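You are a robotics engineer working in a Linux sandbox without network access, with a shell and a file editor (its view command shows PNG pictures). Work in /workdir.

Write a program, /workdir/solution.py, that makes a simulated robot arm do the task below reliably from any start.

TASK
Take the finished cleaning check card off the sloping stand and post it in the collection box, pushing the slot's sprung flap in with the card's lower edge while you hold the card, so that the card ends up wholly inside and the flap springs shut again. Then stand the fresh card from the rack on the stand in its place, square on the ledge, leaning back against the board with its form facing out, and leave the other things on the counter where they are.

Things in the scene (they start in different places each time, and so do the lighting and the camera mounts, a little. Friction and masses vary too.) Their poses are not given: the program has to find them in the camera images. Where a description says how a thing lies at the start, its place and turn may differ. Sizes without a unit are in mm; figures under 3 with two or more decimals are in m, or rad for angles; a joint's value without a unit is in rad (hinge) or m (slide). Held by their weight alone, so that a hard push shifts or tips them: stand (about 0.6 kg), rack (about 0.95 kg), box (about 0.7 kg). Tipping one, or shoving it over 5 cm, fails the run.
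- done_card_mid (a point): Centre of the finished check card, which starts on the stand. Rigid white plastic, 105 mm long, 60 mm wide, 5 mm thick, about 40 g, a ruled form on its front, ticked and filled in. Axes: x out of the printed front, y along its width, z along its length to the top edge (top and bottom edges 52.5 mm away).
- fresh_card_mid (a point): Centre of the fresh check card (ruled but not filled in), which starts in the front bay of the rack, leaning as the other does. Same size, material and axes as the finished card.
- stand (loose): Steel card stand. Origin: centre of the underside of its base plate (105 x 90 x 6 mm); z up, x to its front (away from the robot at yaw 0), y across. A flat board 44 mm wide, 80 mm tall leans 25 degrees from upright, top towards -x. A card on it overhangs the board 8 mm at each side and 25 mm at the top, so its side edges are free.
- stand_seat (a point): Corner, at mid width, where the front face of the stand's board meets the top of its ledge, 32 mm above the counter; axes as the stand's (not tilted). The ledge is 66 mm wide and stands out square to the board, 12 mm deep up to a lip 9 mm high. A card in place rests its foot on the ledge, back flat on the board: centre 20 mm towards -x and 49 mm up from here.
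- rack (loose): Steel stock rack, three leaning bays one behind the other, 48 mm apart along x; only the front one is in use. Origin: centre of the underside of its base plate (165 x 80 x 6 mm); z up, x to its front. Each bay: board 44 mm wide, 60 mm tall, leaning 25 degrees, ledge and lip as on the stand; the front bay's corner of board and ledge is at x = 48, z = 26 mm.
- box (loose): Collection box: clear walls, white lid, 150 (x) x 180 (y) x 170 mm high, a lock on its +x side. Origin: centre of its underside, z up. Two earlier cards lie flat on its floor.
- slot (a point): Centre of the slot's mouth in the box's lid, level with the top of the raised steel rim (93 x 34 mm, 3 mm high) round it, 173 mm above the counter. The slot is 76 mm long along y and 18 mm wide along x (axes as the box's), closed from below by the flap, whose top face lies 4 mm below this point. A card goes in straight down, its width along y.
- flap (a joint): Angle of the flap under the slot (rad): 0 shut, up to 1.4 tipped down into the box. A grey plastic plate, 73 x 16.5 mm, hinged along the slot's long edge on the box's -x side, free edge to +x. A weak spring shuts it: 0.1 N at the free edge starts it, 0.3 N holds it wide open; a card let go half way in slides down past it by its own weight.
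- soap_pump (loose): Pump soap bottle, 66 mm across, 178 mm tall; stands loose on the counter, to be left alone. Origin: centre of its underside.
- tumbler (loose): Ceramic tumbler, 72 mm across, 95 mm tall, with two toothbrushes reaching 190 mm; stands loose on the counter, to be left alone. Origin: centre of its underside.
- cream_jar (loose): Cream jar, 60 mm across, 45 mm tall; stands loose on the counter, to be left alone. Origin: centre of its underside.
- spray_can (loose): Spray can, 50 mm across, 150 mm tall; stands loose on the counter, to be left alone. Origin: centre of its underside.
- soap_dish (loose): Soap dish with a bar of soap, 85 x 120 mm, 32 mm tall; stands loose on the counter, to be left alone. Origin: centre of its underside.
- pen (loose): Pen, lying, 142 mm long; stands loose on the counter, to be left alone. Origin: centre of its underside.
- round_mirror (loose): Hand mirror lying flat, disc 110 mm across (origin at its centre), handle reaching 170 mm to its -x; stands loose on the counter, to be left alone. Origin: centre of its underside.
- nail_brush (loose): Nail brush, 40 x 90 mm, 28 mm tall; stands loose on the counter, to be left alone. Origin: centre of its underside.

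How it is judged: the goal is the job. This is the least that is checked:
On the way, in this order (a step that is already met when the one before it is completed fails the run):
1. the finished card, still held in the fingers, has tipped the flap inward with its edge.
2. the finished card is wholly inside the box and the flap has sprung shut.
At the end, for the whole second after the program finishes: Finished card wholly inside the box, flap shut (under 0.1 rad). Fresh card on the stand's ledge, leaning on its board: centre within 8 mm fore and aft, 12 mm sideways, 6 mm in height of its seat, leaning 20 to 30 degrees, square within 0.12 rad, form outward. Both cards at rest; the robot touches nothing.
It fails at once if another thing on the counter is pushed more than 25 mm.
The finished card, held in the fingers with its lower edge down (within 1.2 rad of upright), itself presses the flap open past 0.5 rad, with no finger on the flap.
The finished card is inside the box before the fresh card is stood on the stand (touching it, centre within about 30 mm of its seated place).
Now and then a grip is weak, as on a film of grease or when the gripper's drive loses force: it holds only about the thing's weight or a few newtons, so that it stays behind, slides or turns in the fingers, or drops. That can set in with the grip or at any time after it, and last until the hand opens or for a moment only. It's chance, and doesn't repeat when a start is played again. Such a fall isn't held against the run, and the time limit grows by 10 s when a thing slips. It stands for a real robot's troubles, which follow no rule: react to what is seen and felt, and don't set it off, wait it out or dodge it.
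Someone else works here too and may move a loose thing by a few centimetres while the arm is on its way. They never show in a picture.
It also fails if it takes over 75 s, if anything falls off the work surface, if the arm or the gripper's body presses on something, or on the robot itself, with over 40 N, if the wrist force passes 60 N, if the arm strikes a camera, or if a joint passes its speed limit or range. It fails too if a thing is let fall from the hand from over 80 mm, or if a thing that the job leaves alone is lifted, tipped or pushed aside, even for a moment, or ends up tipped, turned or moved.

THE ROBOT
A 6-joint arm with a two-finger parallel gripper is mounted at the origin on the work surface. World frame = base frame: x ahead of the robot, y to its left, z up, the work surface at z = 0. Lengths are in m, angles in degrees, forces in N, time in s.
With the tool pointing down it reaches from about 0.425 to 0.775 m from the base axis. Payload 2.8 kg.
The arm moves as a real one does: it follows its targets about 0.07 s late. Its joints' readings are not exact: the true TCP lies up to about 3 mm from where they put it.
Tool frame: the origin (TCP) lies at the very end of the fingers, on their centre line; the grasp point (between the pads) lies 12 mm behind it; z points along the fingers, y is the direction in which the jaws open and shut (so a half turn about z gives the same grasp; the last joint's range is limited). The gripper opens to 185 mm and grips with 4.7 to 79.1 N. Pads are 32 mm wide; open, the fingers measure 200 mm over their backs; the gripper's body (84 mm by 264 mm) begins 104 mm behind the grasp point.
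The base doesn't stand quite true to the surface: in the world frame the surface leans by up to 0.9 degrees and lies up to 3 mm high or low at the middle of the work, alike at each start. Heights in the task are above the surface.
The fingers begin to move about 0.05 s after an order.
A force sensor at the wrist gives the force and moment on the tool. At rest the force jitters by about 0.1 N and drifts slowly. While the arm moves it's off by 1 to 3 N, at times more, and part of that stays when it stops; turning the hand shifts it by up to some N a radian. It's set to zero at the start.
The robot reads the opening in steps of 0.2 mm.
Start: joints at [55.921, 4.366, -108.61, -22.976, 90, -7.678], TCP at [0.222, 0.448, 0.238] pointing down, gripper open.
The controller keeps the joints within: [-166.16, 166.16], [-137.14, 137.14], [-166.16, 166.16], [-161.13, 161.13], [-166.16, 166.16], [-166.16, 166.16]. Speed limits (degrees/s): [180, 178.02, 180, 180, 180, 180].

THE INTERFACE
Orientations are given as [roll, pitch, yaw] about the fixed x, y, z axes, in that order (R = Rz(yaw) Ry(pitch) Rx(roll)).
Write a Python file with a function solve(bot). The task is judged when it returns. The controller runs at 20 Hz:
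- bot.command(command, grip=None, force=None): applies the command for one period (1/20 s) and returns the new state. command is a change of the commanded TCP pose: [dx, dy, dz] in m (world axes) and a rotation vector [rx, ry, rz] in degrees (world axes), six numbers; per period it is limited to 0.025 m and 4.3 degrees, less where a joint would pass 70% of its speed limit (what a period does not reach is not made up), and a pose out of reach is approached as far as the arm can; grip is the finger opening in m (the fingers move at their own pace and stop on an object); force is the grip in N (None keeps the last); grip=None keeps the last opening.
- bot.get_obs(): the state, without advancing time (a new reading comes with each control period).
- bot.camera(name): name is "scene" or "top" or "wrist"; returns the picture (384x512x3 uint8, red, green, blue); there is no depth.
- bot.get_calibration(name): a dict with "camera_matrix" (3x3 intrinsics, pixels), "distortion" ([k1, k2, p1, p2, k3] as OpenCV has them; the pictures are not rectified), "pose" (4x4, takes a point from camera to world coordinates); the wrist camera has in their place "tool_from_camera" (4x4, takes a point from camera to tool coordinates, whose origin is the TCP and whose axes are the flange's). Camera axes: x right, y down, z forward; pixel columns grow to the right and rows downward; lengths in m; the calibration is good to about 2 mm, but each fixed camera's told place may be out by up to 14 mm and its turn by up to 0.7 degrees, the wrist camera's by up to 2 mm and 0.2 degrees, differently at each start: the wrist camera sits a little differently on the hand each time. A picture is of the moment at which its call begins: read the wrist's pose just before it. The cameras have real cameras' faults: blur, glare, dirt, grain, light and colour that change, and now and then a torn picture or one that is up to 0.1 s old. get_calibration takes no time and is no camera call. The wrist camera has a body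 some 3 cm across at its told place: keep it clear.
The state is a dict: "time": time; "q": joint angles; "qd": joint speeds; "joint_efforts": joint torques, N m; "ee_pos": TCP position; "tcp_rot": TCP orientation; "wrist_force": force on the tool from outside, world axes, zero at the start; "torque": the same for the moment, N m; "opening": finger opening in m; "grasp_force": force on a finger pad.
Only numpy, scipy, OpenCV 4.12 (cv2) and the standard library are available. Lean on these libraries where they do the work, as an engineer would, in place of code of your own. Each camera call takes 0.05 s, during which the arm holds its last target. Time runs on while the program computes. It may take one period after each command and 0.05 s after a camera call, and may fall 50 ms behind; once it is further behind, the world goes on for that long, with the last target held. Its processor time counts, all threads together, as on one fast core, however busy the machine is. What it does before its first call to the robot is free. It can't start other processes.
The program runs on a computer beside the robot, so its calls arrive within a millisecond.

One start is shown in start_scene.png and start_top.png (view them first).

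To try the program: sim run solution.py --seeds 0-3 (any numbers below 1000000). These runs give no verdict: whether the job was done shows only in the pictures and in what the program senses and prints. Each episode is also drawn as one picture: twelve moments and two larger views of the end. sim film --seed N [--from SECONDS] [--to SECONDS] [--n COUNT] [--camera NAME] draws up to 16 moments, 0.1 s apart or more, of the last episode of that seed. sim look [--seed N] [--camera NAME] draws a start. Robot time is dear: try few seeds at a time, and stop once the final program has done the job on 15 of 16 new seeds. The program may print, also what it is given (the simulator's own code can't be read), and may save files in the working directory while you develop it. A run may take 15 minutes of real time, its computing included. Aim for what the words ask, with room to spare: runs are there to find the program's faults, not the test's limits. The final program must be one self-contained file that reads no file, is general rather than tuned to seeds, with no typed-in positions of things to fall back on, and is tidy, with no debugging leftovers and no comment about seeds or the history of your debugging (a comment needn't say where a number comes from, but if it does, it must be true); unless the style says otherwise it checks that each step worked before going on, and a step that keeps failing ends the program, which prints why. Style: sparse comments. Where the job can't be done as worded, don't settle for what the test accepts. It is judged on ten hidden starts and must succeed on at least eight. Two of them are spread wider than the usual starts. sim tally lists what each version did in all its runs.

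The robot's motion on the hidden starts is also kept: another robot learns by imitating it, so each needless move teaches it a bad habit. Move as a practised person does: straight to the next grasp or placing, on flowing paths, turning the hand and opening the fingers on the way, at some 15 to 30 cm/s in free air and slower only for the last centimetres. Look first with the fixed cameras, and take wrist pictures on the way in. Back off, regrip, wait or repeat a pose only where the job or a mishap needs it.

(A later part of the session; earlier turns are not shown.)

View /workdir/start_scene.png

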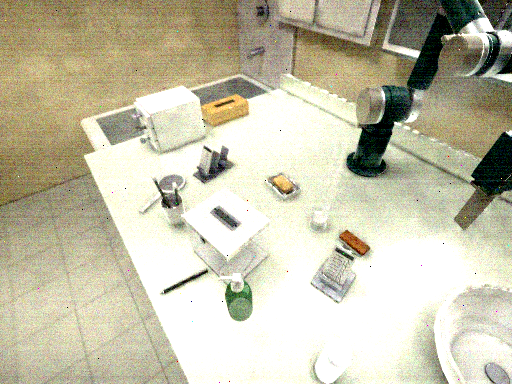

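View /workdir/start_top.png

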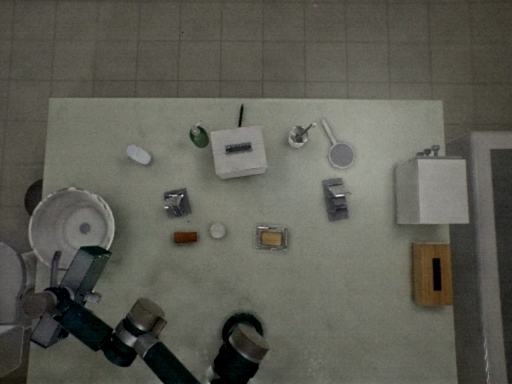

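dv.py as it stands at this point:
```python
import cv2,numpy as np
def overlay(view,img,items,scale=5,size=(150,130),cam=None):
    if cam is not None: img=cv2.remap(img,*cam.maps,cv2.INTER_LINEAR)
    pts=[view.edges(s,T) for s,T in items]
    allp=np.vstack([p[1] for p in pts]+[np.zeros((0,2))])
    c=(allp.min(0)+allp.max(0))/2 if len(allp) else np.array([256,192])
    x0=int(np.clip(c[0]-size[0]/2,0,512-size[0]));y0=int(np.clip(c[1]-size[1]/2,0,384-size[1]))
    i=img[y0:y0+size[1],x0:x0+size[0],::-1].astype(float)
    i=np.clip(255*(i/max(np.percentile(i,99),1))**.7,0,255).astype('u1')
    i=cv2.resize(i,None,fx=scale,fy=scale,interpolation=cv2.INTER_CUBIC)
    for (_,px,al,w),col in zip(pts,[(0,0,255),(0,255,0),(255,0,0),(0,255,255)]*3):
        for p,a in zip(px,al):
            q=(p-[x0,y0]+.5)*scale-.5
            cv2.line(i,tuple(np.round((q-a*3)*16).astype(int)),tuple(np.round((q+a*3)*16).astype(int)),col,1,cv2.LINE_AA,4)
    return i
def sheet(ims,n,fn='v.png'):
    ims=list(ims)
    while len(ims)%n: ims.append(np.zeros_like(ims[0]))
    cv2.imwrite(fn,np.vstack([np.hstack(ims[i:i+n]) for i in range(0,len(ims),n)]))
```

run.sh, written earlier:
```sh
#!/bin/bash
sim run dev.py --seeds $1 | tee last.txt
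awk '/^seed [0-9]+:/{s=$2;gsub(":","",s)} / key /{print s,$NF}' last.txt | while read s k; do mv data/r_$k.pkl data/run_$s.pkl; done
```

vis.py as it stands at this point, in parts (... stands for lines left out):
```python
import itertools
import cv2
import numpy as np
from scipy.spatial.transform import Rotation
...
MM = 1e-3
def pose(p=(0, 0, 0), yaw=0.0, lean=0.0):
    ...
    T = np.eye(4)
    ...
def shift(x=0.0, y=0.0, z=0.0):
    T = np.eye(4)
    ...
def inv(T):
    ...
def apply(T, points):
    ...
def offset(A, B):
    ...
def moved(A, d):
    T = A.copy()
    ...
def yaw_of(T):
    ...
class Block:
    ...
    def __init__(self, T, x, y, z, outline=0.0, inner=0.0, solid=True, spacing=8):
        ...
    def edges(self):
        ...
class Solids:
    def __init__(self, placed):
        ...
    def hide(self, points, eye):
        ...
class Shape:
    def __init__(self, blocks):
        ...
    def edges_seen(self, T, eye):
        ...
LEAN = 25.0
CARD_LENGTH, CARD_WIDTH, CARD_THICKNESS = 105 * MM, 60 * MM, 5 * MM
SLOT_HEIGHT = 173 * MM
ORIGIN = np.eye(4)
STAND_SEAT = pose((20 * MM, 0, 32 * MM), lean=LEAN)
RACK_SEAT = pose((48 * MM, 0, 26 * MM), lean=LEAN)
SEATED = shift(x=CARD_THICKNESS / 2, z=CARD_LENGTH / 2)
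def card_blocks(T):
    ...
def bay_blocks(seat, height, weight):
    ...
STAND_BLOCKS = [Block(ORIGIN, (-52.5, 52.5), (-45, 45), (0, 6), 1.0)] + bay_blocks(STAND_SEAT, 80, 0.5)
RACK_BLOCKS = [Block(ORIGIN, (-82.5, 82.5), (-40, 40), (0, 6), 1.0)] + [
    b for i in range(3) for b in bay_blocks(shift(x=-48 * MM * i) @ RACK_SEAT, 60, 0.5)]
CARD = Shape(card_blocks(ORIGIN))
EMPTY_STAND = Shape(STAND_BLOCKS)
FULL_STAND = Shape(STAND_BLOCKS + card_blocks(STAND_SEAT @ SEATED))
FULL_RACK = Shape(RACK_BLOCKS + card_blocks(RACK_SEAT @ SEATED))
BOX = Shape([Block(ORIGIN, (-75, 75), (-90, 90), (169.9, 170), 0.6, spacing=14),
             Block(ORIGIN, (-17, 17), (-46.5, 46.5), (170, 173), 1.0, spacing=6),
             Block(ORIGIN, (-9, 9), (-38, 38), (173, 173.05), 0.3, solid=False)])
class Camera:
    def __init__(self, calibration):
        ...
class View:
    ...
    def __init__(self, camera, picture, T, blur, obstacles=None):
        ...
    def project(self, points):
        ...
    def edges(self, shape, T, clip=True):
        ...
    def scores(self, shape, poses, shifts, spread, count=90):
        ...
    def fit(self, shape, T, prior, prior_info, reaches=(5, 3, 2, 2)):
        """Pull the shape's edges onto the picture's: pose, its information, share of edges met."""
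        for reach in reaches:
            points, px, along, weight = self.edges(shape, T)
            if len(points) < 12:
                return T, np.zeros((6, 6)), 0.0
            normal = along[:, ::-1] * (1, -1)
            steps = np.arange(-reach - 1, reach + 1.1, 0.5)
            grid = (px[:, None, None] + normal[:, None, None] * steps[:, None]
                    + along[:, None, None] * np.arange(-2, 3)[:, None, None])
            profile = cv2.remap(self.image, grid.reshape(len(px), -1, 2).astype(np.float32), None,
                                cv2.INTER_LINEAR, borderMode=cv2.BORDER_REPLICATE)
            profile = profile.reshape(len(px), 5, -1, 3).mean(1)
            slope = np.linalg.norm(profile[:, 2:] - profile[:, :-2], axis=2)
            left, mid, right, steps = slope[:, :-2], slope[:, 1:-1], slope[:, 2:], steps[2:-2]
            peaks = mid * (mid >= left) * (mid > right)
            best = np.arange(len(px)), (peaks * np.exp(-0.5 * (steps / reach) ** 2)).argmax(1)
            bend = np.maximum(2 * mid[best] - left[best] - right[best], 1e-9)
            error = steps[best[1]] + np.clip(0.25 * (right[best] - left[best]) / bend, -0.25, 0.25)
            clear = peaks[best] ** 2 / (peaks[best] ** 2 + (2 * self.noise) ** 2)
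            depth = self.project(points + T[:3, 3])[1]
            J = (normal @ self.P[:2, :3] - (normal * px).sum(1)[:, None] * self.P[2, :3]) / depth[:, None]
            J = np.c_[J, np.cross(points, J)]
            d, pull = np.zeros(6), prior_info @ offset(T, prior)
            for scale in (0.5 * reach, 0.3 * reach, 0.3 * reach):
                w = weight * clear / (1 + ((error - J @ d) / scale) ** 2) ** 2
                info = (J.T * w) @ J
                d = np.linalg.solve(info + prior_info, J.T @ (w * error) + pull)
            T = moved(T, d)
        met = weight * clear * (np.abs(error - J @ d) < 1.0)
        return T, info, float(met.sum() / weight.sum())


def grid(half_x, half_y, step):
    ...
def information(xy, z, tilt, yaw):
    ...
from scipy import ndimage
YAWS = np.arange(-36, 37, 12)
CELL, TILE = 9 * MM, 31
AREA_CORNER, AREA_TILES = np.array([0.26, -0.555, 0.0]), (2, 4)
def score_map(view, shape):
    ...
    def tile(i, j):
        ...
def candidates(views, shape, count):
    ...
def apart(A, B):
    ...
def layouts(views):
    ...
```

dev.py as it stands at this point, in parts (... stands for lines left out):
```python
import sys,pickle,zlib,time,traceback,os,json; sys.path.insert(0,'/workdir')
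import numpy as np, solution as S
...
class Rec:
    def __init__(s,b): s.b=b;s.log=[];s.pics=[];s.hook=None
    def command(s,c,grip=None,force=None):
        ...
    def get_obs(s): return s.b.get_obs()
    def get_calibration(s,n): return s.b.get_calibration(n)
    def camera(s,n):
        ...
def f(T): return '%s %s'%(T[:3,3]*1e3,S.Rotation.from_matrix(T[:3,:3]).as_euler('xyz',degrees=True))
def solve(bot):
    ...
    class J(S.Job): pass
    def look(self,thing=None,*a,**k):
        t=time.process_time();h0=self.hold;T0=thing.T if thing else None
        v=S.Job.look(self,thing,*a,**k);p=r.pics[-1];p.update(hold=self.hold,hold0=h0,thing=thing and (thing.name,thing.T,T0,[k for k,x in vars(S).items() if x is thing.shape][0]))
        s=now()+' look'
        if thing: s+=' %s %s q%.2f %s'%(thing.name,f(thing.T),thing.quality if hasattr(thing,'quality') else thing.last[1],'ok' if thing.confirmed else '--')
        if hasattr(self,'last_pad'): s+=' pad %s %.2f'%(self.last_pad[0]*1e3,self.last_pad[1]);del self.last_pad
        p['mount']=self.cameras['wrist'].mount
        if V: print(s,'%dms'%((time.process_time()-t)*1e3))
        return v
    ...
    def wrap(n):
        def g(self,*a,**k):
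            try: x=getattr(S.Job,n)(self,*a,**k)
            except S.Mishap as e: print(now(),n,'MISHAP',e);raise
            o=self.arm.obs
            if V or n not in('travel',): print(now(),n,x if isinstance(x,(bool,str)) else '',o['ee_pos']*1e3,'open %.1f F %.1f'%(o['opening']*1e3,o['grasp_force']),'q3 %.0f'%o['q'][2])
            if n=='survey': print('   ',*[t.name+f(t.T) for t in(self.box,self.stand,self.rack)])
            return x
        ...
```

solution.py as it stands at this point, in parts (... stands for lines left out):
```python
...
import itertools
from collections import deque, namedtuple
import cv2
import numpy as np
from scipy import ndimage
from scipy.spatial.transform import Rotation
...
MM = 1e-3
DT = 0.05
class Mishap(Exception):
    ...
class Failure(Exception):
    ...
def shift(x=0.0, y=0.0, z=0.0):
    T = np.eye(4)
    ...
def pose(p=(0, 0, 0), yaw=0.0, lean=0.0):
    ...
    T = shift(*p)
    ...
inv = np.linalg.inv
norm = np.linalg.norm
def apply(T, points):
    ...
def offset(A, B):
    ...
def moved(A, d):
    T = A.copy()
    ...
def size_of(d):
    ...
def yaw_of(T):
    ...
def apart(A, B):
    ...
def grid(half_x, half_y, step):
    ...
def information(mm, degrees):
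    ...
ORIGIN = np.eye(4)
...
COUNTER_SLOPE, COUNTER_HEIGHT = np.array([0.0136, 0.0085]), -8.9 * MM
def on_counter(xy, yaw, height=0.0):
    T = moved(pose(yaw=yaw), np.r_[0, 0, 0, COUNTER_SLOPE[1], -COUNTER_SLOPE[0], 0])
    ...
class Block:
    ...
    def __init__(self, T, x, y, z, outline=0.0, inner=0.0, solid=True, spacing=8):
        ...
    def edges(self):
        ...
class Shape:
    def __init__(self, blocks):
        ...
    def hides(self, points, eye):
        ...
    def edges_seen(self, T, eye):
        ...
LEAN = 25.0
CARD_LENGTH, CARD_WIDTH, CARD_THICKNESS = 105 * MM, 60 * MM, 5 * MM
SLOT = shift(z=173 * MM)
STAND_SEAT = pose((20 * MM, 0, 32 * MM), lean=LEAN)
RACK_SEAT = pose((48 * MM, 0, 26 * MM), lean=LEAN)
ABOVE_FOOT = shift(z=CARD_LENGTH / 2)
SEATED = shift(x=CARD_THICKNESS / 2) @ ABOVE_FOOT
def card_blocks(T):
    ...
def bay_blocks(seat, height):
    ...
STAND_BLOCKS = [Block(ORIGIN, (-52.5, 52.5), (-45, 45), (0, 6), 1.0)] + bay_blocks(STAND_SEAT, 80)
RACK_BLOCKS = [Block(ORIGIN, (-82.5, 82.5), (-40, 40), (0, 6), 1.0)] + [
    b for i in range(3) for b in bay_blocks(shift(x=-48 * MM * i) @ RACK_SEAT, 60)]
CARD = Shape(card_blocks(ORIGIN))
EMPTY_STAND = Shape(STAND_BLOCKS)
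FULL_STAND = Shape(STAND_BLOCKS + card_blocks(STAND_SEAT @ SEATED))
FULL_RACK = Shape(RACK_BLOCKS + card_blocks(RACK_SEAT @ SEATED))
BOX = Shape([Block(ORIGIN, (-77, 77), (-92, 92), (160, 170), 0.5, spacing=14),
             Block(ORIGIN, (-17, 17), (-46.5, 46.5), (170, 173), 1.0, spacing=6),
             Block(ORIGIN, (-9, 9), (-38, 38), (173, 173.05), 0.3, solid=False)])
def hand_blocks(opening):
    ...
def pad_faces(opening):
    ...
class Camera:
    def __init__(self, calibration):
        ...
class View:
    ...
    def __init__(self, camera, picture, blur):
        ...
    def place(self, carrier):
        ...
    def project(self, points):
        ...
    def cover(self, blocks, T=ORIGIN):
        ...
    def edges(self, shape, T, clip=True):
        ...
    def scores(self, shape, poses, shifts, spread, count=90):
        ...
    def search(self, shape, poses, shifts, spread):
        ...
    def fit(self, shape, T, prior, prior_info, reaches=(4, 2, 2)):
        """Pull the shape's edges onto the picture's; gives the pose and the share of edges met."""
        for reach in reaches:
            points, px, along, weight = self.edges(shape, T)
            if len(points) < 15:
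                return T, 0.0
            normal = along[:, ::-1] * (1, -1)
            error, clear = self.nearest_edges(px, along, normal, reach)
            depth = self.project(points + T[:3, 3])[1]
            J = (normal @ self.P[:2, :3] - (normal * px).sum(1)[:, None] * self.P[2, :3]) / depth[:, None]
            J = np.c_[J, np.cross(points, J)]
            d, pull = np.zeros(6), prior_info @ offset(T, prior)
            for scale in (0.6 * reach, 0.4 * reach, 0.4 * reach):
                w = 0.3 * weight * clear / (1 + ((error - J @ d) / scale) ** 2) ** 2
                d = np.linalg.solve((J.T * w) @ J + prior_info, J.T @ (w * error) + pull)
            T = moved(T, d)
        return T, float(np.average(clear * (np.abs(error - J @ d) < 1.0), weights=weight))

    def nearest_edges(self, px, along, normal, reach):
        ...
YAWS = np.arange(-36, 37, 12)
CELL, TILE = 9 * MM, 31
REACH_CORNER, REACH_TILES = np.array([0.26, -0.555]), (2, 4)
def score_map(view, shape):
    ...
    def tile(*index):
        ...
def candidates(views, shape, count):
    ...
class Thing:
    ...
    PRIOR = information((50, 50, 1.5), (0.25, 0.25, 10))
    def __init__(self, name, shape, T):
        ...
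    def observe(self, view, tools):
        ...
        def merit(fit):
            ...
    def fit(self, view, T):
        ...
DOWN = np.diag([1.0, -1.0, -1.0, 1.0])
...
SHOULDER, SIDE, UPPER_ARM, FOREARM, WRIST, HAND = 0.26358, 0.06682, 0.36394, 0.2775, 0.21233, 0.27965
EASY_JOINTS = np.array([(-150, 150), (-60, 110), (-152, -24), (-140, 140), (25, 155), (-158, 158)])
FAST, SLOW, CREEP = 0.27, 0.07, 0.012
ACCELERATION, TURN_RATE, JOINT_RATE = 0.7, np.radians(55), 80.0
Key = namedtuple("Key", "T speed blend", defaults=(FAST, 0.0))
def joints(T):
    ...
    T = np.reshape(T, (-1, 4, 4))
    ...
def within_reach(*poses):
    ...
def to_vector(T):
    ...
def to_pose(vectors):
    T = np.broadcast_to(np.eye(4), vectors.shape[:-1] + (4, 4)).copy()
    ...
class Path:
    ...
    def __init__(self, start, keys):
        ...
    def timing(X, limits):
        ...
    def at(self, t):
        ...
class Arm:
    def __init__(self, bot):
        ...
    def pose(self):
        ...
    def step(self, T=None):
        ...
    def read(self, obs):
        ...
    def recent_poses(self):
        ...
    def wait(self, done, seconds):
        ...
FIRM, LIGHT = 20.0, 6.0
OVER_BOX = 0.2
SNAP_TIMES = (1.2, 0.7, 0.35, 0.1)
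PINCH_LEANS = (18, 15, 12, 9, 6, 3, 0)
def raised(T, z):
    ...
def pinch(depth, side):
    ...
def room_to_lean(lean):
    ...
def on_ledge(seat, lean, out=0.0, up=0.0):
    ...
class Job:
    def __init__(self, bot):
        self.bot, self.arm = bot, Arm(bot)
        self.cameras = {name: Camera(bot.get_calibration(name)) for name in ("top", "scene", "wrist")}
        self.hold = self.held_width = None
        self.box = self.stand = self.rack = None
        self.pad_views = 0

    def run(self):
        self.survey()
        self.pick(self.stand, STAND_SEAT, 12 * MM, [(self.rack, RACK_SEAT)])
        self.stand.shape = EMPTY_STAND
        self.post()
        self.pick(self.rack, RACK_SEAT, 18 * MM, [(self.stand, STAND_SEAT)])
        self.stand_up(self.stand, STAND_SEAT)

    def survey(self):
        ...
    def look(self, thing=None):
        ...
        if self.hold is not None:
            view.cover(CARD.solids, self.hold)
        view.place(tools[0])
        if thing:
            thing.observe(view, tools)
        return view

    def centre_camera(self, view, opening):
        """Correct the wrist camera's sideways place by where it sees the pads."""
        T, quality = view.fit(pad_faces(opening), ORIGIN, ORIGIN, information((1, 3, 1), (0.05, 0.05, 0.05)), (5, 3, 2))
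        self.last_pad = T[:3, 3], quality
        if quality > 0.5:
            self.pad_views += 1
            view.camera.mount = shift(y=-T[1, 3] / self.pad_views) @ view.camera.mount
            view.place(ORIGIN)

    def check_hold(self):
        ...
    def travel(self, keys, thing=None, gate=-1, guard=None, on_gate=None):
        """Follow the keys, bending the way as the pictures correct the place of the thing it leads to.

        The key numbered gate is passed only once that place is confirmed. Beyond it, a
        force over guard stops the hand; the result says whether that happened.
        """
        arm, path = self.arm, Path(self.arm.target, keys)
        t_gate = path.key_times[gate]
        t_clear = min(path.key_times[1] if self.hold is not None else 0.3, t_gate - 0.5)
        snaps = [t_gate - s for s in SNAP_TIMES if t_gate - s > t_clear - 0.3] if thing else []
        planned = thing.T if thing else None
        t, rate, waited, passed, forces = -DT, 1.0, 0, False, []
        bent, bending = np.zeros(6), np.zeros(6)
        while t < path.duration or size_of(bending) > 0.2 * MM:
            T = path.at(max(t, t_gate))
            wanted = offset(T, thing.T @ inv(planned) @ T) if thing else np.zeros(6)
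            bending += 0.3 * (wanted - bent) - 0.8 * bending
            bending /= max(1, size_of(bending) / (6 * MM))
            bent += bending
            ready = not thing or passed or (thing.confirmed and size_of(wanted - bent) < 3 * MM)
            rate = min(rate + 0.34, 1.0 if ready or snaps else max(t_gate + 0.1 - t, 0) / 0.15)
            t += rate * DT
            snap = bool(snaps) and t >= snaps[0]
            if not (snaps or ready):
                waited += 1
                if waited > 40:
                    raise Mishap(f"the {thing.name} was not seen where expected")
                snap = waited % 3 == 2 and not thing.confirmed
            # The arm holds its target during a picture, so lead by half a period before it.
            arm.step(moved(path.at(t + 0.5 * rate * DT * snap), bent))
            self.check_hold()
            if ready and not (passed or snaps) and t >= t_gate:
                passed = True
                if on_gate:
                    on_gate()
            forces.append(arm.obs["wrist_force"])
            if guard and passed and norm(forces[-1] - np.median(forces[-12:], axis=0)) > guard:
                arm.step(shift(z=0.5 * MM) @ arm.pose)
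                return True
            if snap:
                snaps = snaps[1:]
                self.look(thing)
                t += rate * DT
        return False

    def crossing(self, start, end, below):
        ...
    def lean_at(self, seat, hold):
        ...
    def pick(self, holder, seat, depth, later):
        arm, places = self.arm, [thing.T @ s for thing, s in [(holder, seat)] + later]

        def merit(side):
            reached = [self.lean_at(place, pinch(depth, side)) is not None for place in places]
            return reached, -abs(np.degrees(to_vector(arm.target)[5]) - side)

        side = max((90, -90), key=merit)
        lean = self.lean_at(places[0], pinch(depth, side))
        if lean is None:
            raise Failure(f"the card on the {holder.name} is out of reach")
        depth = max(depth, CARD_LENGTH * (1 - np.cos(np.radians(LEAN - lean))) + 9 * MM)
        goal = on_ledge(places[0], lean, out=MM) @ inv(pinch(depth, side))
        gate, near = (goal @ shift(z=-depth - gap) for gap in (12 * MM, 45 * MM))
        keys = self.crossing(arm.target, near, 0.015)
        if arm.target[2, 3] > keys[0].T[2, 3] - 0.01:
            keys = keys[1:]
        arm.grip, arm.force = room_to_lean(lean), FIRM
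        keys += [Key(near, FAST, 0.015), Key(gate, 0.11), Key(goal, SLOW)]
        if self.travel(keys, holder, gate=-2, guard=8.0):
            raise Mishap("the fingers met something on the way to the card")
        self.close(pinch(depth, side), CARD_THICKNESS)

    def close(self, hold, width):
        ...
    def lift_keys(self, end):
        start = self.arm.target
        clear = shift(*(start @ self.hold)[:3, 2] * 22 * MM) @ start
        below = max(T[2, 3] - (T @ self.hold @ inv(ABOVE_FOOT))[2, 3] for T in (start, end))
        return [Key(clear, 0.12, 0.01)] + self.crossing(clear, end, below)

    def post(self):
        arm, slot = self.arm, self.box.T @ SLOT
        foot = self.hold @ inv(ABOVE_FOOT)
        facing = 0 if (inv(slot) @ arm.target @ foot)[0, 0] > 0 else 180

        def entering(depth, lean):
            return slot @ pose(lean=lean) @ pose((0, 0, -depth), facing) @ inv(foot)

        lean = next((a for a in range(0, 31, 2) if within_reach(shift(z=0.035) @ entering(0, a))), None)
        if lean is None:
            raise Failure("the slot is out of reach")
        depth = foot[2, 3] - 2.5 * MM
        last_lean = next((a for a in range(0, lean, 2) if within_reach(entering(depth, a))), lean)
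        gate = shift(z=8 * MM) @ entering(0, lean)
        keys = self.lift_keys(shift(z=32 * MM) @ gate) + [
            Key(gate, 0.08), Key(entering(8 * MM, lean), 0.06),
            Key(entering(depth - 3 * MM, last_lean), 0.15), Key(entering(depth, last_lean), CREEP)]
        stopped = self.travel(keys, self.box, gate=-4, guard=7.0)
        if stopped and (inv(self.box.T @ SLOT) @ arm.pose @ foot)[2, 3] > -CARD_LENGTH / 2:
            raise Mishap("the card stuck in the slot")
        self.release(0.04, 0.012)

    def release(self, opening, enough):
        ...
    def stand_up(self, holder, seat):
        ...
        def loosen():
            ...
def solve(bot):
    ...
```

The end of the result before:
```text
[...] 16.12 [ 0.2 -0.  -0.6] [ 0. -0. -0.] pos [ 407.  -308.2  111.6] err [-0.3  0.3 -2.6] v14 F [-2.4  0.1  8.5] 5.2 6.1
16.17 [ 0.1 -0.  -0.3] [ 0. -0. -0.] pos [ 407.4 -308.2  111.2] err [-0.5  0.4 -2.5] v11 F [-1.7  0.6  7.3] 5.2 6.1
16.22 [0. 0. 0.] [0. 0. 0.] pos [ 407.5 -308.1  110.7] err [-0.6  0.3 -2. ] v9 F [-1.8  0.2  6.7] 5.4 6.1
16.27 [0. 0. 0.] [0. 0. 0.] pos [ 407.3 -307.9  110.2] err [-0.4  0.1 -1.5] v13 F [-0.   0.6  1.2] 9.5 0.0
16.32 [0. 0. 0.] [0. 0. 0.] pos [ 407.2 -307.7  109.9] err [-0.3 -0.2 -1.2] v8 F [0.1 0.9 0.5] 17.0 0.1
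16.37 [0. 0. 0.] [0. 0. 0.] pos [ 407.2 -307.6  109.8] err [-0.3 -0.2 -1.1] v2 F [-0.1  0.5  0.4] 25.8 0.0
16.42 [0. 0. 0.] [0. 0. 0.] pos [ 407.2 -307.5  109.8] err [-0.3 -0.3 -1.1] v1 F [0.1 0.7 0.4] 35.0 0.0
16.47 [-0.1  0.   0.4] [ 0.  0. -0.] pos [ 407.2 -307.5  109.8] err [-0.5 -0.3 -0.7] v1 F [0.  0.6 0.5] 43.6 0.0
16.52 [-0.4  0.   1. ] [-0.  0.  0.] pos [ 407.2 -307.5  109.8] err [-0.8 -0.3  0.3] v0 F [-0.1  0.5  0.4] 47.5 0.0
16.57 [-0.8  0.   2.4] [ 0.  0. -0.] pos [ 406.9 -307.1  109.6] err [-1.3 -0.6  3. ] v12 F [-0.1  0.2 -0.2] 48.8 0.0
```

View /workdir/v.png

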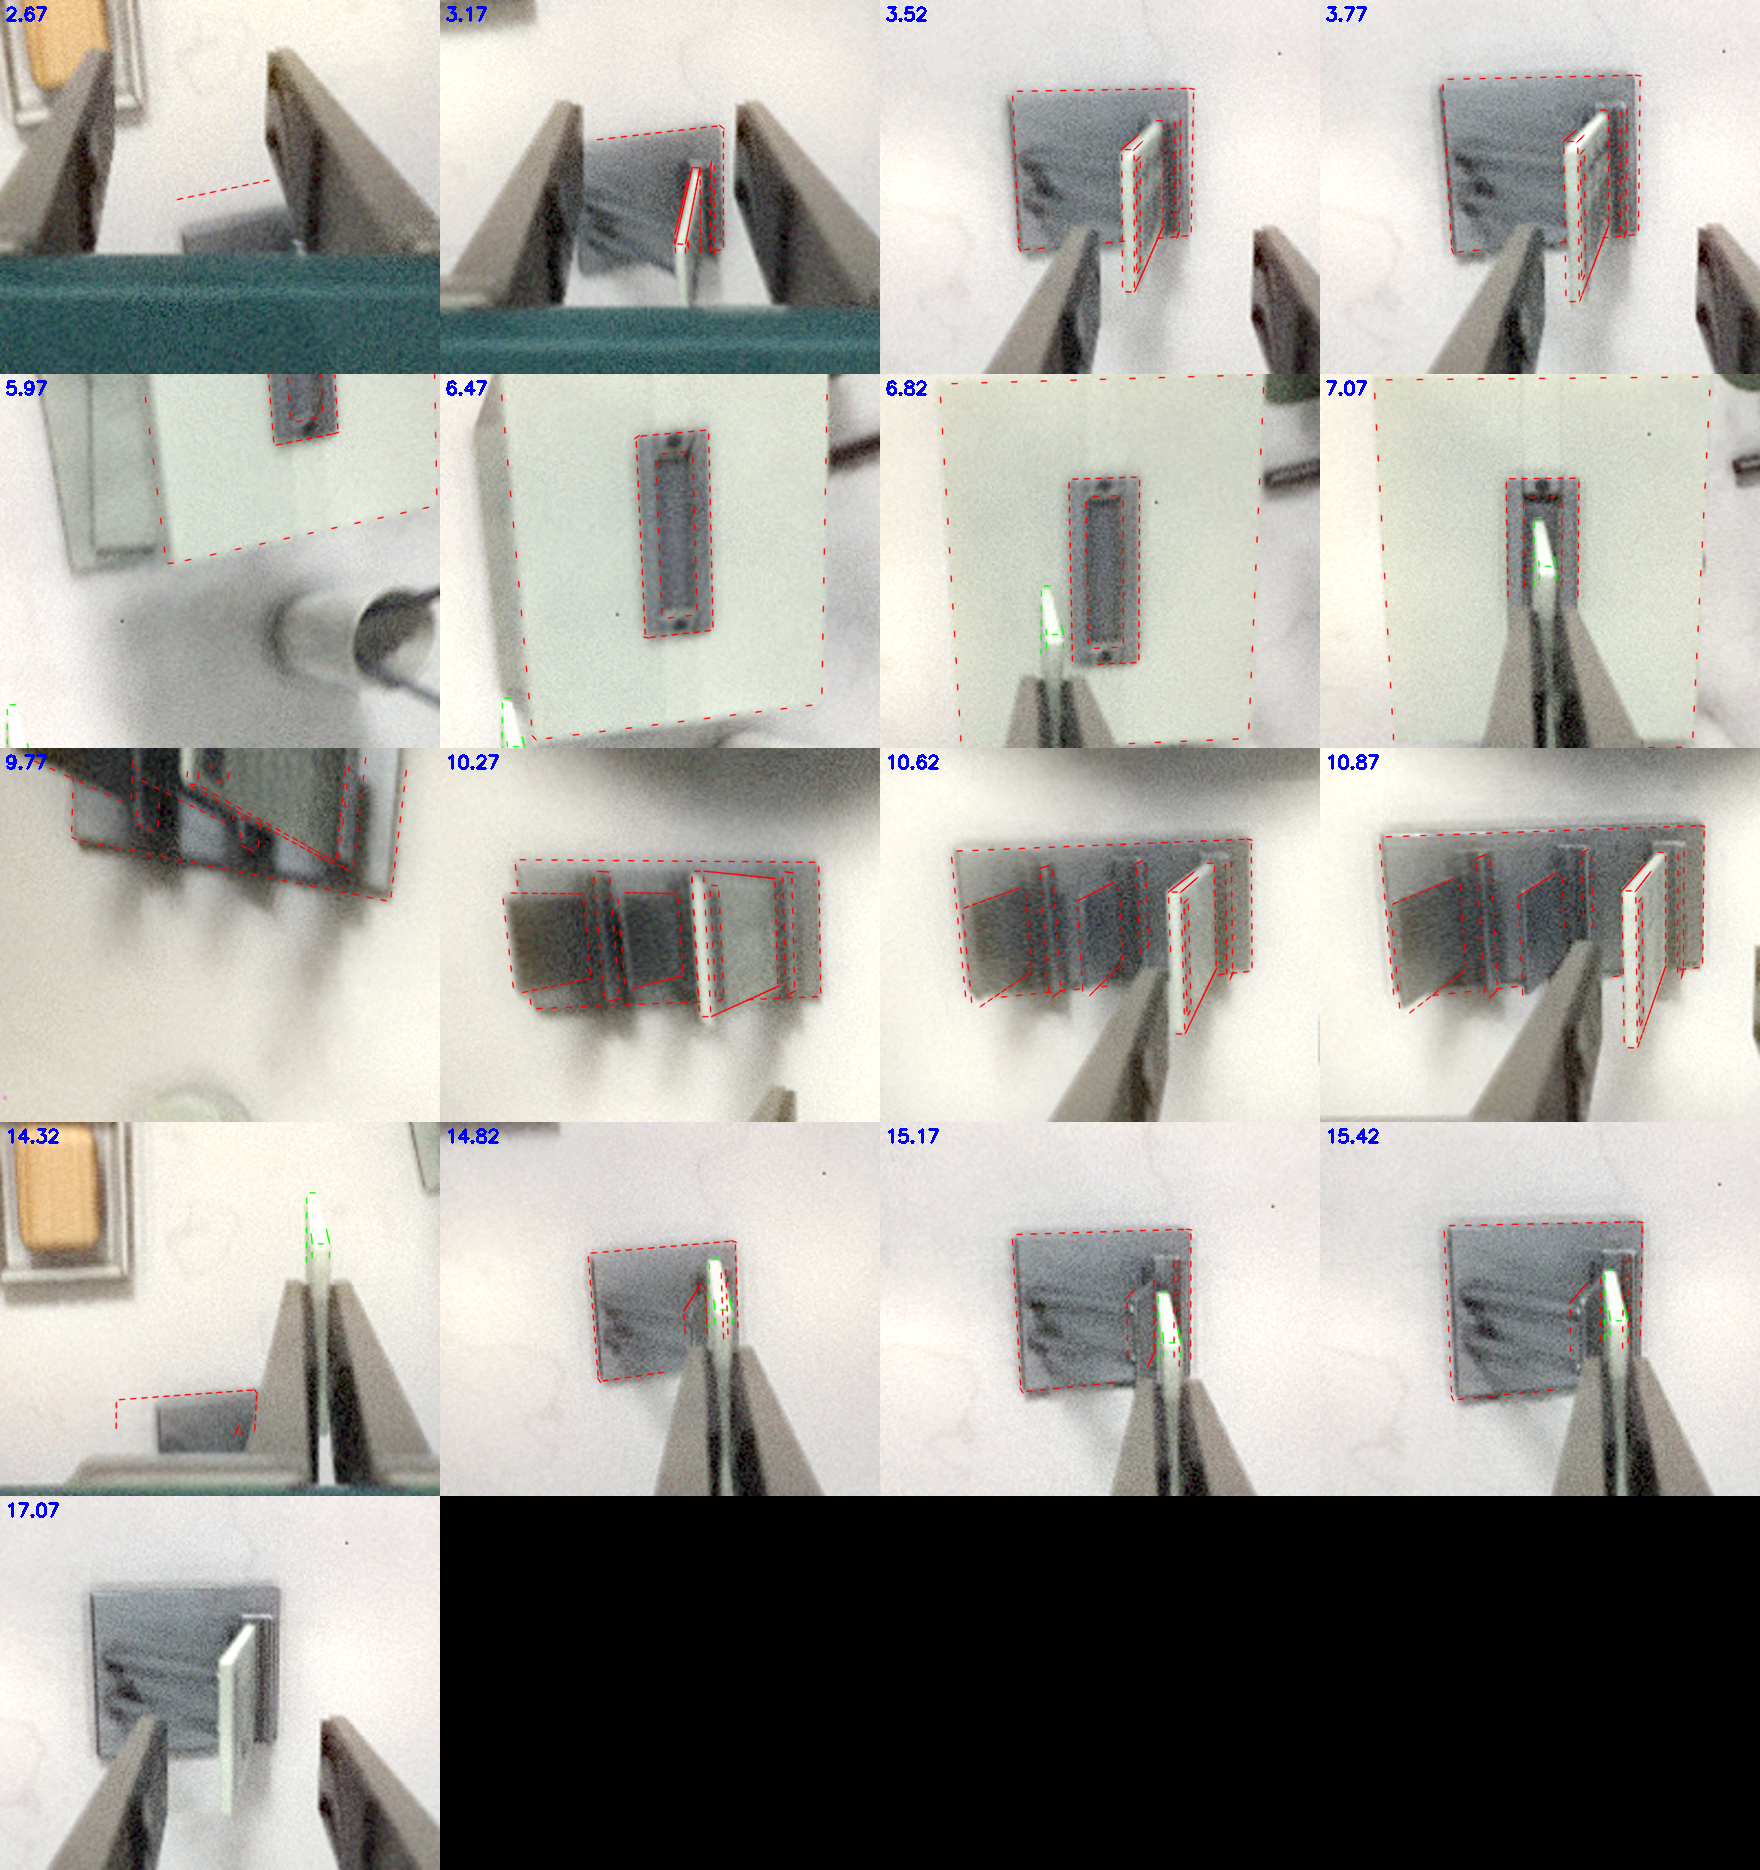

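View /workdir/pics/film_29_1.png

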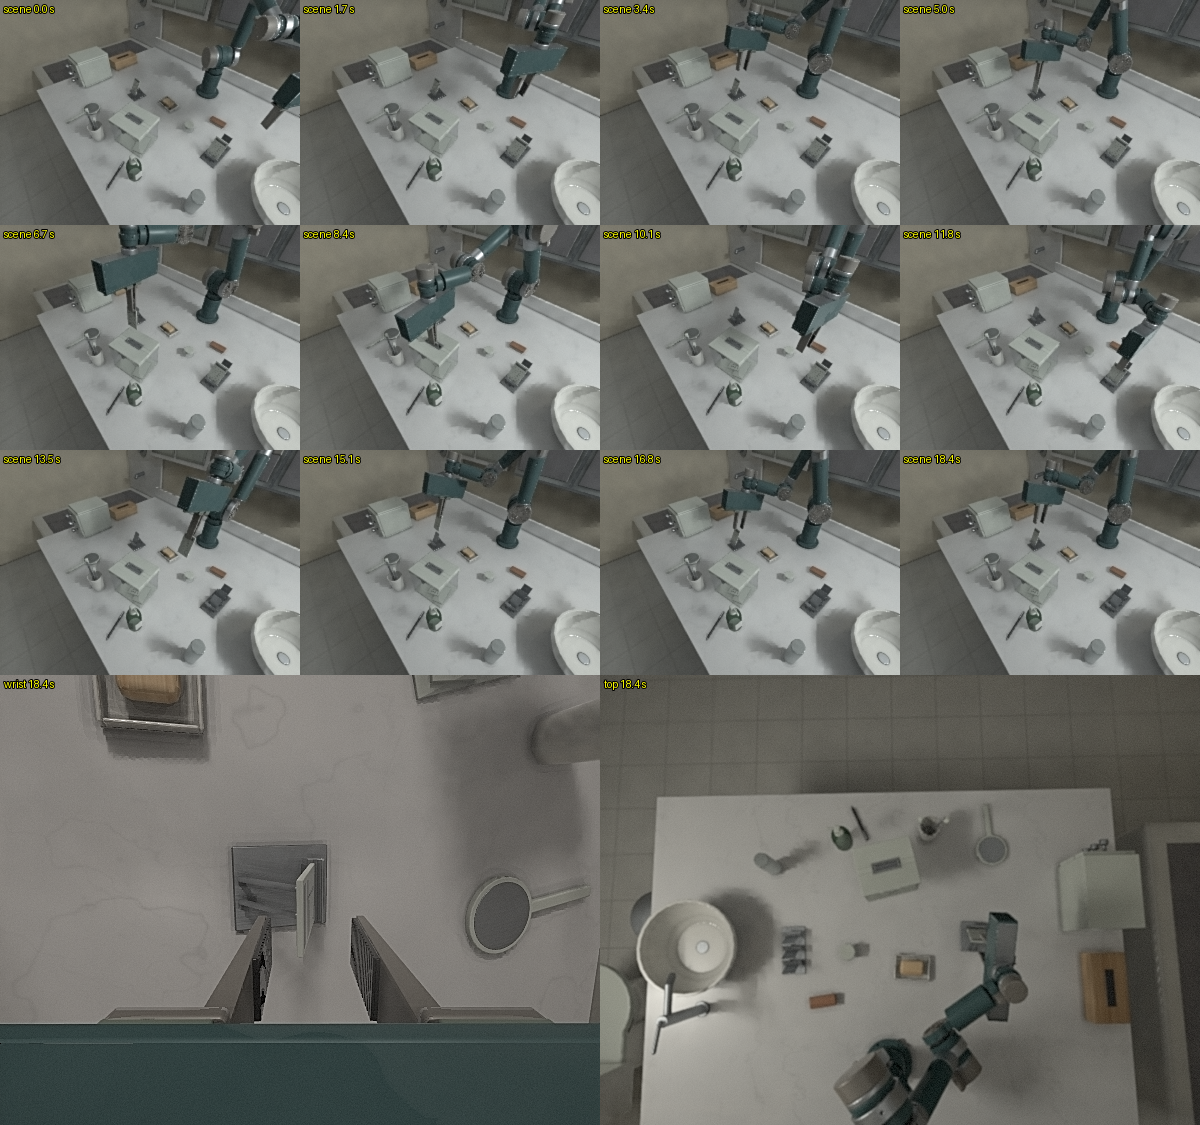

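```bash
cd /workdir; cat > ed.py <<'E'
class Ed:
    def __init__(s,f): s.f=f;s.s=open(f).read()
    def rep(s,a,b):
        assert s.s.count(a)==1,(s.s.count(a),a)
        s.s=s.s.replace(a,b)
    def between(s,a,b,new):
        i=s.s.index(a);j=s.s.index(b,i) if b else len(s.s)
        s.s=s.s[:i]+new+s.s[j:]
    def save(s): open(s.f,'w').write(s.s)
E
python3 - <<'E'
from ed import Ed
e=Ed('solution.py')
e.rep("""        return T, float(np.average(clear * (np.abs(error - J @ d) < 1.0), weights=weight))
""","""        met = weight * clear * (np.abs(error - J @ d) < 1.0)
        return T, float(met.sum() / max(weight.sum(), 0.6 * self.edges(shape, T, clip=False)[3].sum()))
""")
e.rep("""            snap = bool(snaps) and t >= snaps[0]
""","""            snap = bool(snaps) and t >= snaps[0]
            if snap and len(snaps) > 1 and not self.in_view(thing):
                snaps, snap = snaps[1:], False
""")
e.rep("""    def centre_camera(""","""    def in_view(self, thing):
        camera = self.cameras["wrist"]
        centre = thing.shape.rows[:, :3].mean(0)
        u, v, w = camera.K @ apply(inv(self.arm.target @ camera.mount) @ thing.T, centre)
        return 40 < u / w < 470 and 30 < v / w < 255

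    def centre_camera(""")
e.rep("""        clear = shift(*(start @ self.hold)[:3, 2] * 22 * MM) @ start
""","""        clear = shift(*((start @ self.hold)[:3, 2] + (0, 0, 1)) * 7 * MM) @ start
""")
e.rep("[Key(clear, 0.12, 0.01)]","[Key(clear, 0.055, 0.004)]")
e.rep("""        self.close(pinch(depth, side), CARD_THICKNESS)
""","""        self.close(pinch(depth, side), CARD_THICKNESS)
        self.hold[2, 3] += (inv(arm.pose) @ arm.target)[2, 3]
""")
e.rep("self.pick(self.stand, STAND_SEAT, 12 * MM","self.pick(self.stand, STAND_SEAT, 13 * MM")
e.rep("""            if snap:
                snaps = snaps[1:]
""","""            if self.posted and t > 0.35:
                self.posted = False
                self.look(self.box)
                t += rate * DT
            elif snap:
                snaps = snaps[1:]
""")
e.rep("        self.pad_views = 0\n","        self.pad_views = 0\n        self.posted = False\n")
e.rep("        self.release(0.04, 0.012)\n","        self.release(0.05, 0.012)\n        self.posted = True\n")
e.save()
e=Ed('dev.py')
e.rep("if V: print(s,","if V>1 or V and thing and not thing.confirmed: print(s,")
e.rep("if V or n not in('travel',):","if V>1 or n not in('travel',) or x:")
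e.save()
E
cat > ends.py <<'E'
import sys,glob,os,cv2,numpy as np
from dv import sheet
ims=[]
for s in sys.argv[1:]:
    f=max(glob.glob(f'pics/film_*_{s}.png'),key=os.path.getmtime);i=cv2.imread(f)[675:]
    a=np.hstack([i[80:330,170:430],i[100:350,720:1060]]).astype(float);a=np.clip(a*240/np.percentile(a,98),0,255).astype('u1');cv2.putText(a,s,(5,20),0,.7,(0,0,255),2);ims.append(a)
sheet(ims,3)
E
./run.sh 3-10; python3 ends.py 3 4 5 6 7 8 9 10
```

View /workdir/v.png

```text
seed 3: ran (18.57 s, 0.42 s of it while the program computed)
  peaks (forces smoothed over 0.04 s; joint_speed as a share of its limit): {'wrist_N': 5.22, 'joint_speed': 0.27}; upsets: ['box was moved 25 mm at 1.8 s']
  printed:
     0.53 survey  [222.  447.5 237.7] open 184.6 F 0.0 q3 -109
        box[460.1  53.2  -2.3] [ 0.4 -0.8  4. ] stand[ 614.6 -313.3   -3.3] [ 0.6 -0.7 -8. ] rack[541.4 300.    0.9] [ 0.5 -0.8 -0. ]
     5.17 pick  [ 604.7 -313.6  117.4] open 4.9 F 20.0 q3 -106
     7.12 look box [460.1  53.2  -2.3] [ 0.4 -0.8  4. ] q0.39 -- 45ms
     7.47 look box [460.1  53.2  -2.3] [ 0.4 -0.8  4. ] q0.38 -- 56ms
     7.72 look box [446.3  76.2  -2.1] [ 0.4 -0.8  3.4] q0.56 -- 58ms
     9.32 post  [444.   74.8 174.6] open 16.5 F 0.0 q3 -127
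    11.93 pick  [565.3 301.8 111.6] open 4.9 F 20.0 q3 -114
    17.27 stand_up  [ 590.3 -310.6  171.2] open 49.6 F 0.0 q3 -107
    q range [ -38.   -15.3 -135.8  -77.7   82.3 -119.6] [  55.9   39.6 -100.1  -13.4   99.9   -7.7] weak []
    17.27 key 3c6532d1
seed 4: ran (17.78 s, 0.53 s of it while the program computed)
  peaks (forces smoothed over 0.04 s; joint_speed as a share of its limit): {'wrist_N': 5.76, 'joint_speed': 0.4}
  printed:
     0.63 survey  [222.  447.5 237.7] open 184.6 F 0.0 q3 -109
        box[560.   90.6  -0.5] [  0.6  -0.7 -12. ] stand[ 505.9 -215.8   -3.9] [ 0.6 -0.7 -8. ] rack[476.  355.8   0.6] [ 0.5 -0.8 -0. ]
     3.33 look stand [ 519.7 -226.3   -3.8] [ 0.6 -0.7 -8.1] q0.53 -- pad [-0.5 -0.6  0.1] 0.75 67ms
     3.68 look stand [ 516.  -219.3   -3.7] [  0.6  -0.6 -10.3] q0.62 -- pad [-0.5 -0.1  0.1] 0.83 69ms
     4.78 pick  [ 508.1 -216.4  116.9] open 4.9 F 20.0 q3 -134
     6.43 look box [570.3  88.9  -0.3] [  0.6  -0.7 -12.3] q0.69 -- 59ms
     8.48 post  [569.   89.7 176.2] open 16.5 F 0.0 q3 -104
     9.68 look rack [484.1 369.9   1.1] [ 0.5 -0.8 -2.2] q0.59 -- 70ms
    10.03 look rack [487.  361.2   0.4] [ 0.5 -0.8 -1.3] q0.61 -- 52ms
    10.28 look rack [487.5 356.1   0.8] [ 0.5 -0.8 -1.8] q0.69 -- 54ms
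    11.28 pick  [509.5 353.9 110.4] open 4.9 F 20.0 q3 -117
    16.48 stand_up  [ 494.1 -212.9  168. ] open 49.6 F 0.0 q3 -133
    q range [ -36.3  -21.1 -142.4  -89.9   79.3 -116.6] [ 55.9  35.  -88.7 -12.3  99.1  -7.7] weak []
    16.48 key c8fab789
seed 5: ran (16.07 s, 0.42 s of it while the program computed)
  peaks (forces smoothed over 0.04 s; joint_speed as a share of its limit): {'wrist_N': 5.63, 'joint_speed': 0.42}
  printed:
     0.52 survey  [222.  447.5 237.7] open 184.6 F 0.0 q3 -109
        box[630.   62.    0.1] [ 0.6 -0.7 -8. ] stand[415.2 317.2  -0.6] [  0.6  -0.7 -12. ] rack[ 424.7 -216.6   -4.8] [ 0.6 -0.7 -8. ]
     2.82 pick  [405.6 319.5 121.1] open 4.9 F 20.0 q3 -134
     6.62 post  [629.7  59.2 177. ] open 16.5 F 0.0 q3 -91
     9.62 pick  [ 450.3 -221.9  106.6] open 4.9 F 20.0 q3 -144
    14.77 stand_up  [388.8 320.7 170. ] open 49.6 F 0.0 q3 -132
    q range [ -41.   -19.6 -144.1  -97.2   75.6 -121.3] [ 55.9  27.6 -76.6  -8.8 100.6  -7.7] weak []
    14.77 key c992ea78
seed 6: ran (17.13 s, 0.43 s of it while the program computed)
  peaks (forces smoothed over 0.04 s; joint_speed as a share of its limit): {'wrist_N': 7.97, 'joint_speed': 0.37}
  printed:
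     0.53 survey  [222.1 447.4 237.7] open 184.6 F 0.0 q3 -109
        box[566.5  69.1  -0.6] [ 0.5 -0.7 -4. ] stand[588.3 238.7   1.1] [ 0.5 -0.7 -4. ] rack[ 580.2 -393.3   -4.3] [ 0.3 -0.9 12. ]
     2.08 look stand [610.4 229.2   1.4] [ 0.6 -0.7 -5.4] q0.59 -- pad [0.1 0.5 0. ] 0.57 61ms
     2.43 look stand [600.  235.    1.2] [ 0.6 -0.8 -5.6] q0.55 -- pad [-0.3 -0.1 -0. ] 0.56 64ms
     3.53 pick  [593.2 236.2 122.3] open 4.9 F 20.0 q3 -114
     6.83 post  [570.9  67.6 176. ] open 16.5 F 0.0 q3 -104
     8.73 look rack [ 566.4 -401.3   -4.5] [ 0.3 -0.9  9.7] q0.60 -- 64ms
    10.23 pick  [ 588.1 -395.4  105. ] open 4.9 F 20.0 q3 -94
    13.53 look stand [599.8 236.4   1.4] [ 0.6 -0.7 -5.6] q0.40 -- 46ms
    14.13 look stand [596.6 232.6   1.2] [ 0.5 -0.7 -4.9] q0.64 -- 49ms
    15.83 stand_up  [576.2 232.2 174.4] open 49.6 F 0.0 q3 -115
    q range [ -47.1    3.7 -116.5  -78.6   82.3 -145.2] [ 55.9  42.4 -89.1 -13.2 105.9  -7.7] weak []
    15.83 key e467de80
seed 7: ran (18.82 s, 0.33 s of it while the program computed)
  peaks (forces smoothed over 0.04 s; joint_speed as a share of its limit): {'wrist_N': 5.43, 'joint_speed': 0.41}
  printed:
     0.42 survey  [222.  447.5 237.7] open 184.6 F 0.0 q3 -109
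        box[677.1 -25.6   0.1] [ 0.6 -0.7 -8. ] stand[ 486.3 -317.7   -5. ] [ 0.4 -0.8  8. ] rack[432.3 306.7  -0.4] [ 0.5 -0.7 -4. ]
     4.92 pick  [ 486.4 -322.8  116.2] open 4.9 F 20.0 q3 -122
     6.72 look box [684.5 -32.4   0.4] [ 0.6 -0.7 -8.7] q0.78 -- 49ms
     8.78 post  [682.2 -33.5 176.8] open 16.5 F 0.0 q3 -78
     9.97 look rack [441.9 301.8  -0.1] [ 0.5 -0.8 -4.8] q0.46 -- 74ms
    12.03 pick  [463.4 299.9 110.5] open 4.9 F 20.0 q3 -131
    15.82 look stand [ 492.6 -326.9   -5.1] [ 0.4 -0.8  9.1] q0.65 -- 37ms
    17.52 stand_up  [ 470.9 -330.1  166.9] open 49.6 F 0.0 q3 -120
    q range [ -49.5  -27.5 -143.   -85.5   79.1 -146.9] [ 55.9  34.9 -62.8  -3.8 106.1  -7.7] weak []
    17.52 key 4b49d1e5
seed 8: ran (16.86 s, 0.56 s of it while the program computed)
  peaks (forces smoothed over 0.04 s; joint_speed as a share of its limit): {'wrist_N': 9.56, 'joint_speed': 0.41}
  printed:
     0.66 survey  [222.  447.4 237.7] open 184.6 F 0.0 q3 -109
        box[510.5  -8.6  -2. ] [ 0.4 -0.8  8. ] stand[566.4 180.8   0.2] [ 0.5 -0.7 -4. ] rack[ 502.7 -403.1   -5.5] [ 0.6 -0.7 -8. ]
     1.76 look stand [551.8 186.1   0.2] [  0.6  -0.7 -11.3] q0.45 -- pad [-0.3 -1.3  0.1] 0.46 53ms
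     2.26 look stand [551.8 186.1   0.2] [  0.6  -0.7 -11.3] q0.37 -- pad [-0.2 -1.   0. ] 0.57 62ms
     2.61 look stand [558.5 182.    0.6] [ 0.6 -0.8 -5.1] q0.67 -- pad [-0.1 -0.8 -0.1] 0.74 48ms
     3.71 pick  [552.  181.8 121.4] open 4.9 F 20.0 q3 -127
     5.61 look box [505.5  -8.1  -1.8] [ 0.4 -0.8  7.9] q0.77 -- 45ms
     7.11 post  [503.1  -9.2 174.8] open 16.5 F 0.0 q3 -118
     8.76 look rack [ 498.  -411.9   -5.7] [ 0.6 -0.7 -7.5] q0.61 -- 50ms
     9.11 look rack [ 496.  -404.3   -5.8] [ 0.6 -0.7 -7.1] q0.69 -- 51ms
    10.26 pick  [ 518.2 -407.1  104.3] open 4.9 F 20.0 q3 -109
    13.36 look stand [560.3 198.9   0.2] [ 0.6 -0.7 -4.3] q0.62 -- 46ms
    13.71 look stand [556.8 184.9   0.2] [ 0.6 -0.7 -4.1] q0.68 -- 41ms
    15.56 stand_up  [536.  182.5 172.6] open 49.6 F 0.0 q3 -127
    q range [ -51.1   -0.3 -127.2  -86.9   81.7 -131.9] [  55.9   37.8 -100.5  -14.6  103.1   -7.7] weak []
    15.56 key fc32b0df
seed 9: ran (16.6 s, 0.4 s of it while the program computed)
  peaks (forces smoothed over 0.04 s; joint_speed as a share of its limit): {'wrist_N': 6.81, 'joint_speed': 0.38}
  printed:
     0.50 survey  [222.  447.5 237.7] open 184.6 F 0.0 q3 -109
        box[549.9  39.4  -1.1] [ 0.4 -0.8  8. ] stand[575.9 363.    2.1] [ 0.3 -0.9 12. ] rack[ 523.6 -269.8   -4.1] [  0.6  -0.7 -12. ]
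     1.35 look stand [575.9 363.    2.1] [ 0.3 -0.9 12. ] q0.37 -- pad [-0.2 -1.  -0. ] 0.50 76ms
     3.30 pick  [567.1 355.1 123.4] open 4.9 F 20.0 q3 -108
     5.55 look box [549.5  28.4  -0.9] [ 0.4 -0.8  7.4] q0.78 -- 53ms
     7.05 post  [547.7  26.8 175.6] open 16.5 F 0.0 q3 -109
     8.35 look rack [ 522.6 -278.6   -3.8] [  0.7  -0.6 -13.3] q0.63 -- 66ms
     9.85 pick  [ 544.5 -284.   106.3] open 4.9 F 20.0 q3 -121
    15.30 stand_up  [555.  347.4 176.1] open 49.6 F 0.0 q3 -109
    q range [ -38.7    2.2 -121.5  -81.7   84.7 -115.1] [ 55.9  38.8 -92.6 -13.   98.9  -7.7] weak [10.2]
    15.30 key bf664f6a
seed 10: ran (17.42 s, 0.28 s of it while the program computed)
  peaks (forces smoothed over 0.04 s; joint_speed as a share of its limit): {'wrist_N': 5.54, 'joint_speed': 0.34}
  printed:
     0.38 survey  [222.  447.5 237.7] open 184.6 F 0.0 q3 -109
        box[558.3 -20.2  -1.5] [  0.6  -0.7 -12. ] stand[ 616.3 -259.9   -2.9] [ 0.4 -0.8  8. ] rack[613.1 246.1   1.6] [ 0.5 -0.7 -4. ]
     3.42 look stand [ 622.3 -282.4   -2.8] [ 0.4 -0.8  8.7] q0.66 -- pad [-0.3 -2.2  0.1] 0.52 45ms
     3.77 look stand [ 617.9 -274.5   -2.6] [ 0.4 -0.9  9.2] q0.77 -- pad [-0.3  0.8  0. ] 0.60 45ms
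     4.88 pick  [ 610.  -275.   117.4] open 4.9 F 20.0 q3 -105
     8.38 post  [557.  -29.5 175.2] open 16.6 F 0.0 q3 -107
     9.57 look rack [620.2 257.    1.8] [ 0.6 -0.8 -5.5] q0.48 -- 139ms
     9.93 look rack [615.  240.1   1.2] [ 0.6 -0.8 -5.9] q0.64 -- 58ms
    11.12 pick  [637.2 236.1 111.5] open 4.9 F 20.0 q3 -105
    16.12 stand_up  [ 595.8 -277.   169.8] open 49.6 F 0.0 q3 -106
    q range [ -37.2  -14.2 -135.3  -72.9   82.9 -134.8] [ 55.9  40.3 -90.8 -12.8 103.8  -7.7] weak []
    16.12 key 77caa89b
seed 3 drawn, picture: /workdir/pics/film_37_3.png
seed 4 drawn, picture: /workdir/pics/film_37_4.png
seed 5 drawn, picture: /workdir/pics/film_37_5.png
seed 6 drawn, picture: /workdir/pics/film_37_6.png
seed 7 drawn, picture: /workdir/pics/film_37_7.png
seed 8 drawn, picture: /workdir/pics/film_37_8.png
seed 9 drawn, picture: /workdir/pics/film_37_9.png
seed 10 drawn, picture: /workdir/pics/film_37_10.png
8 run
```

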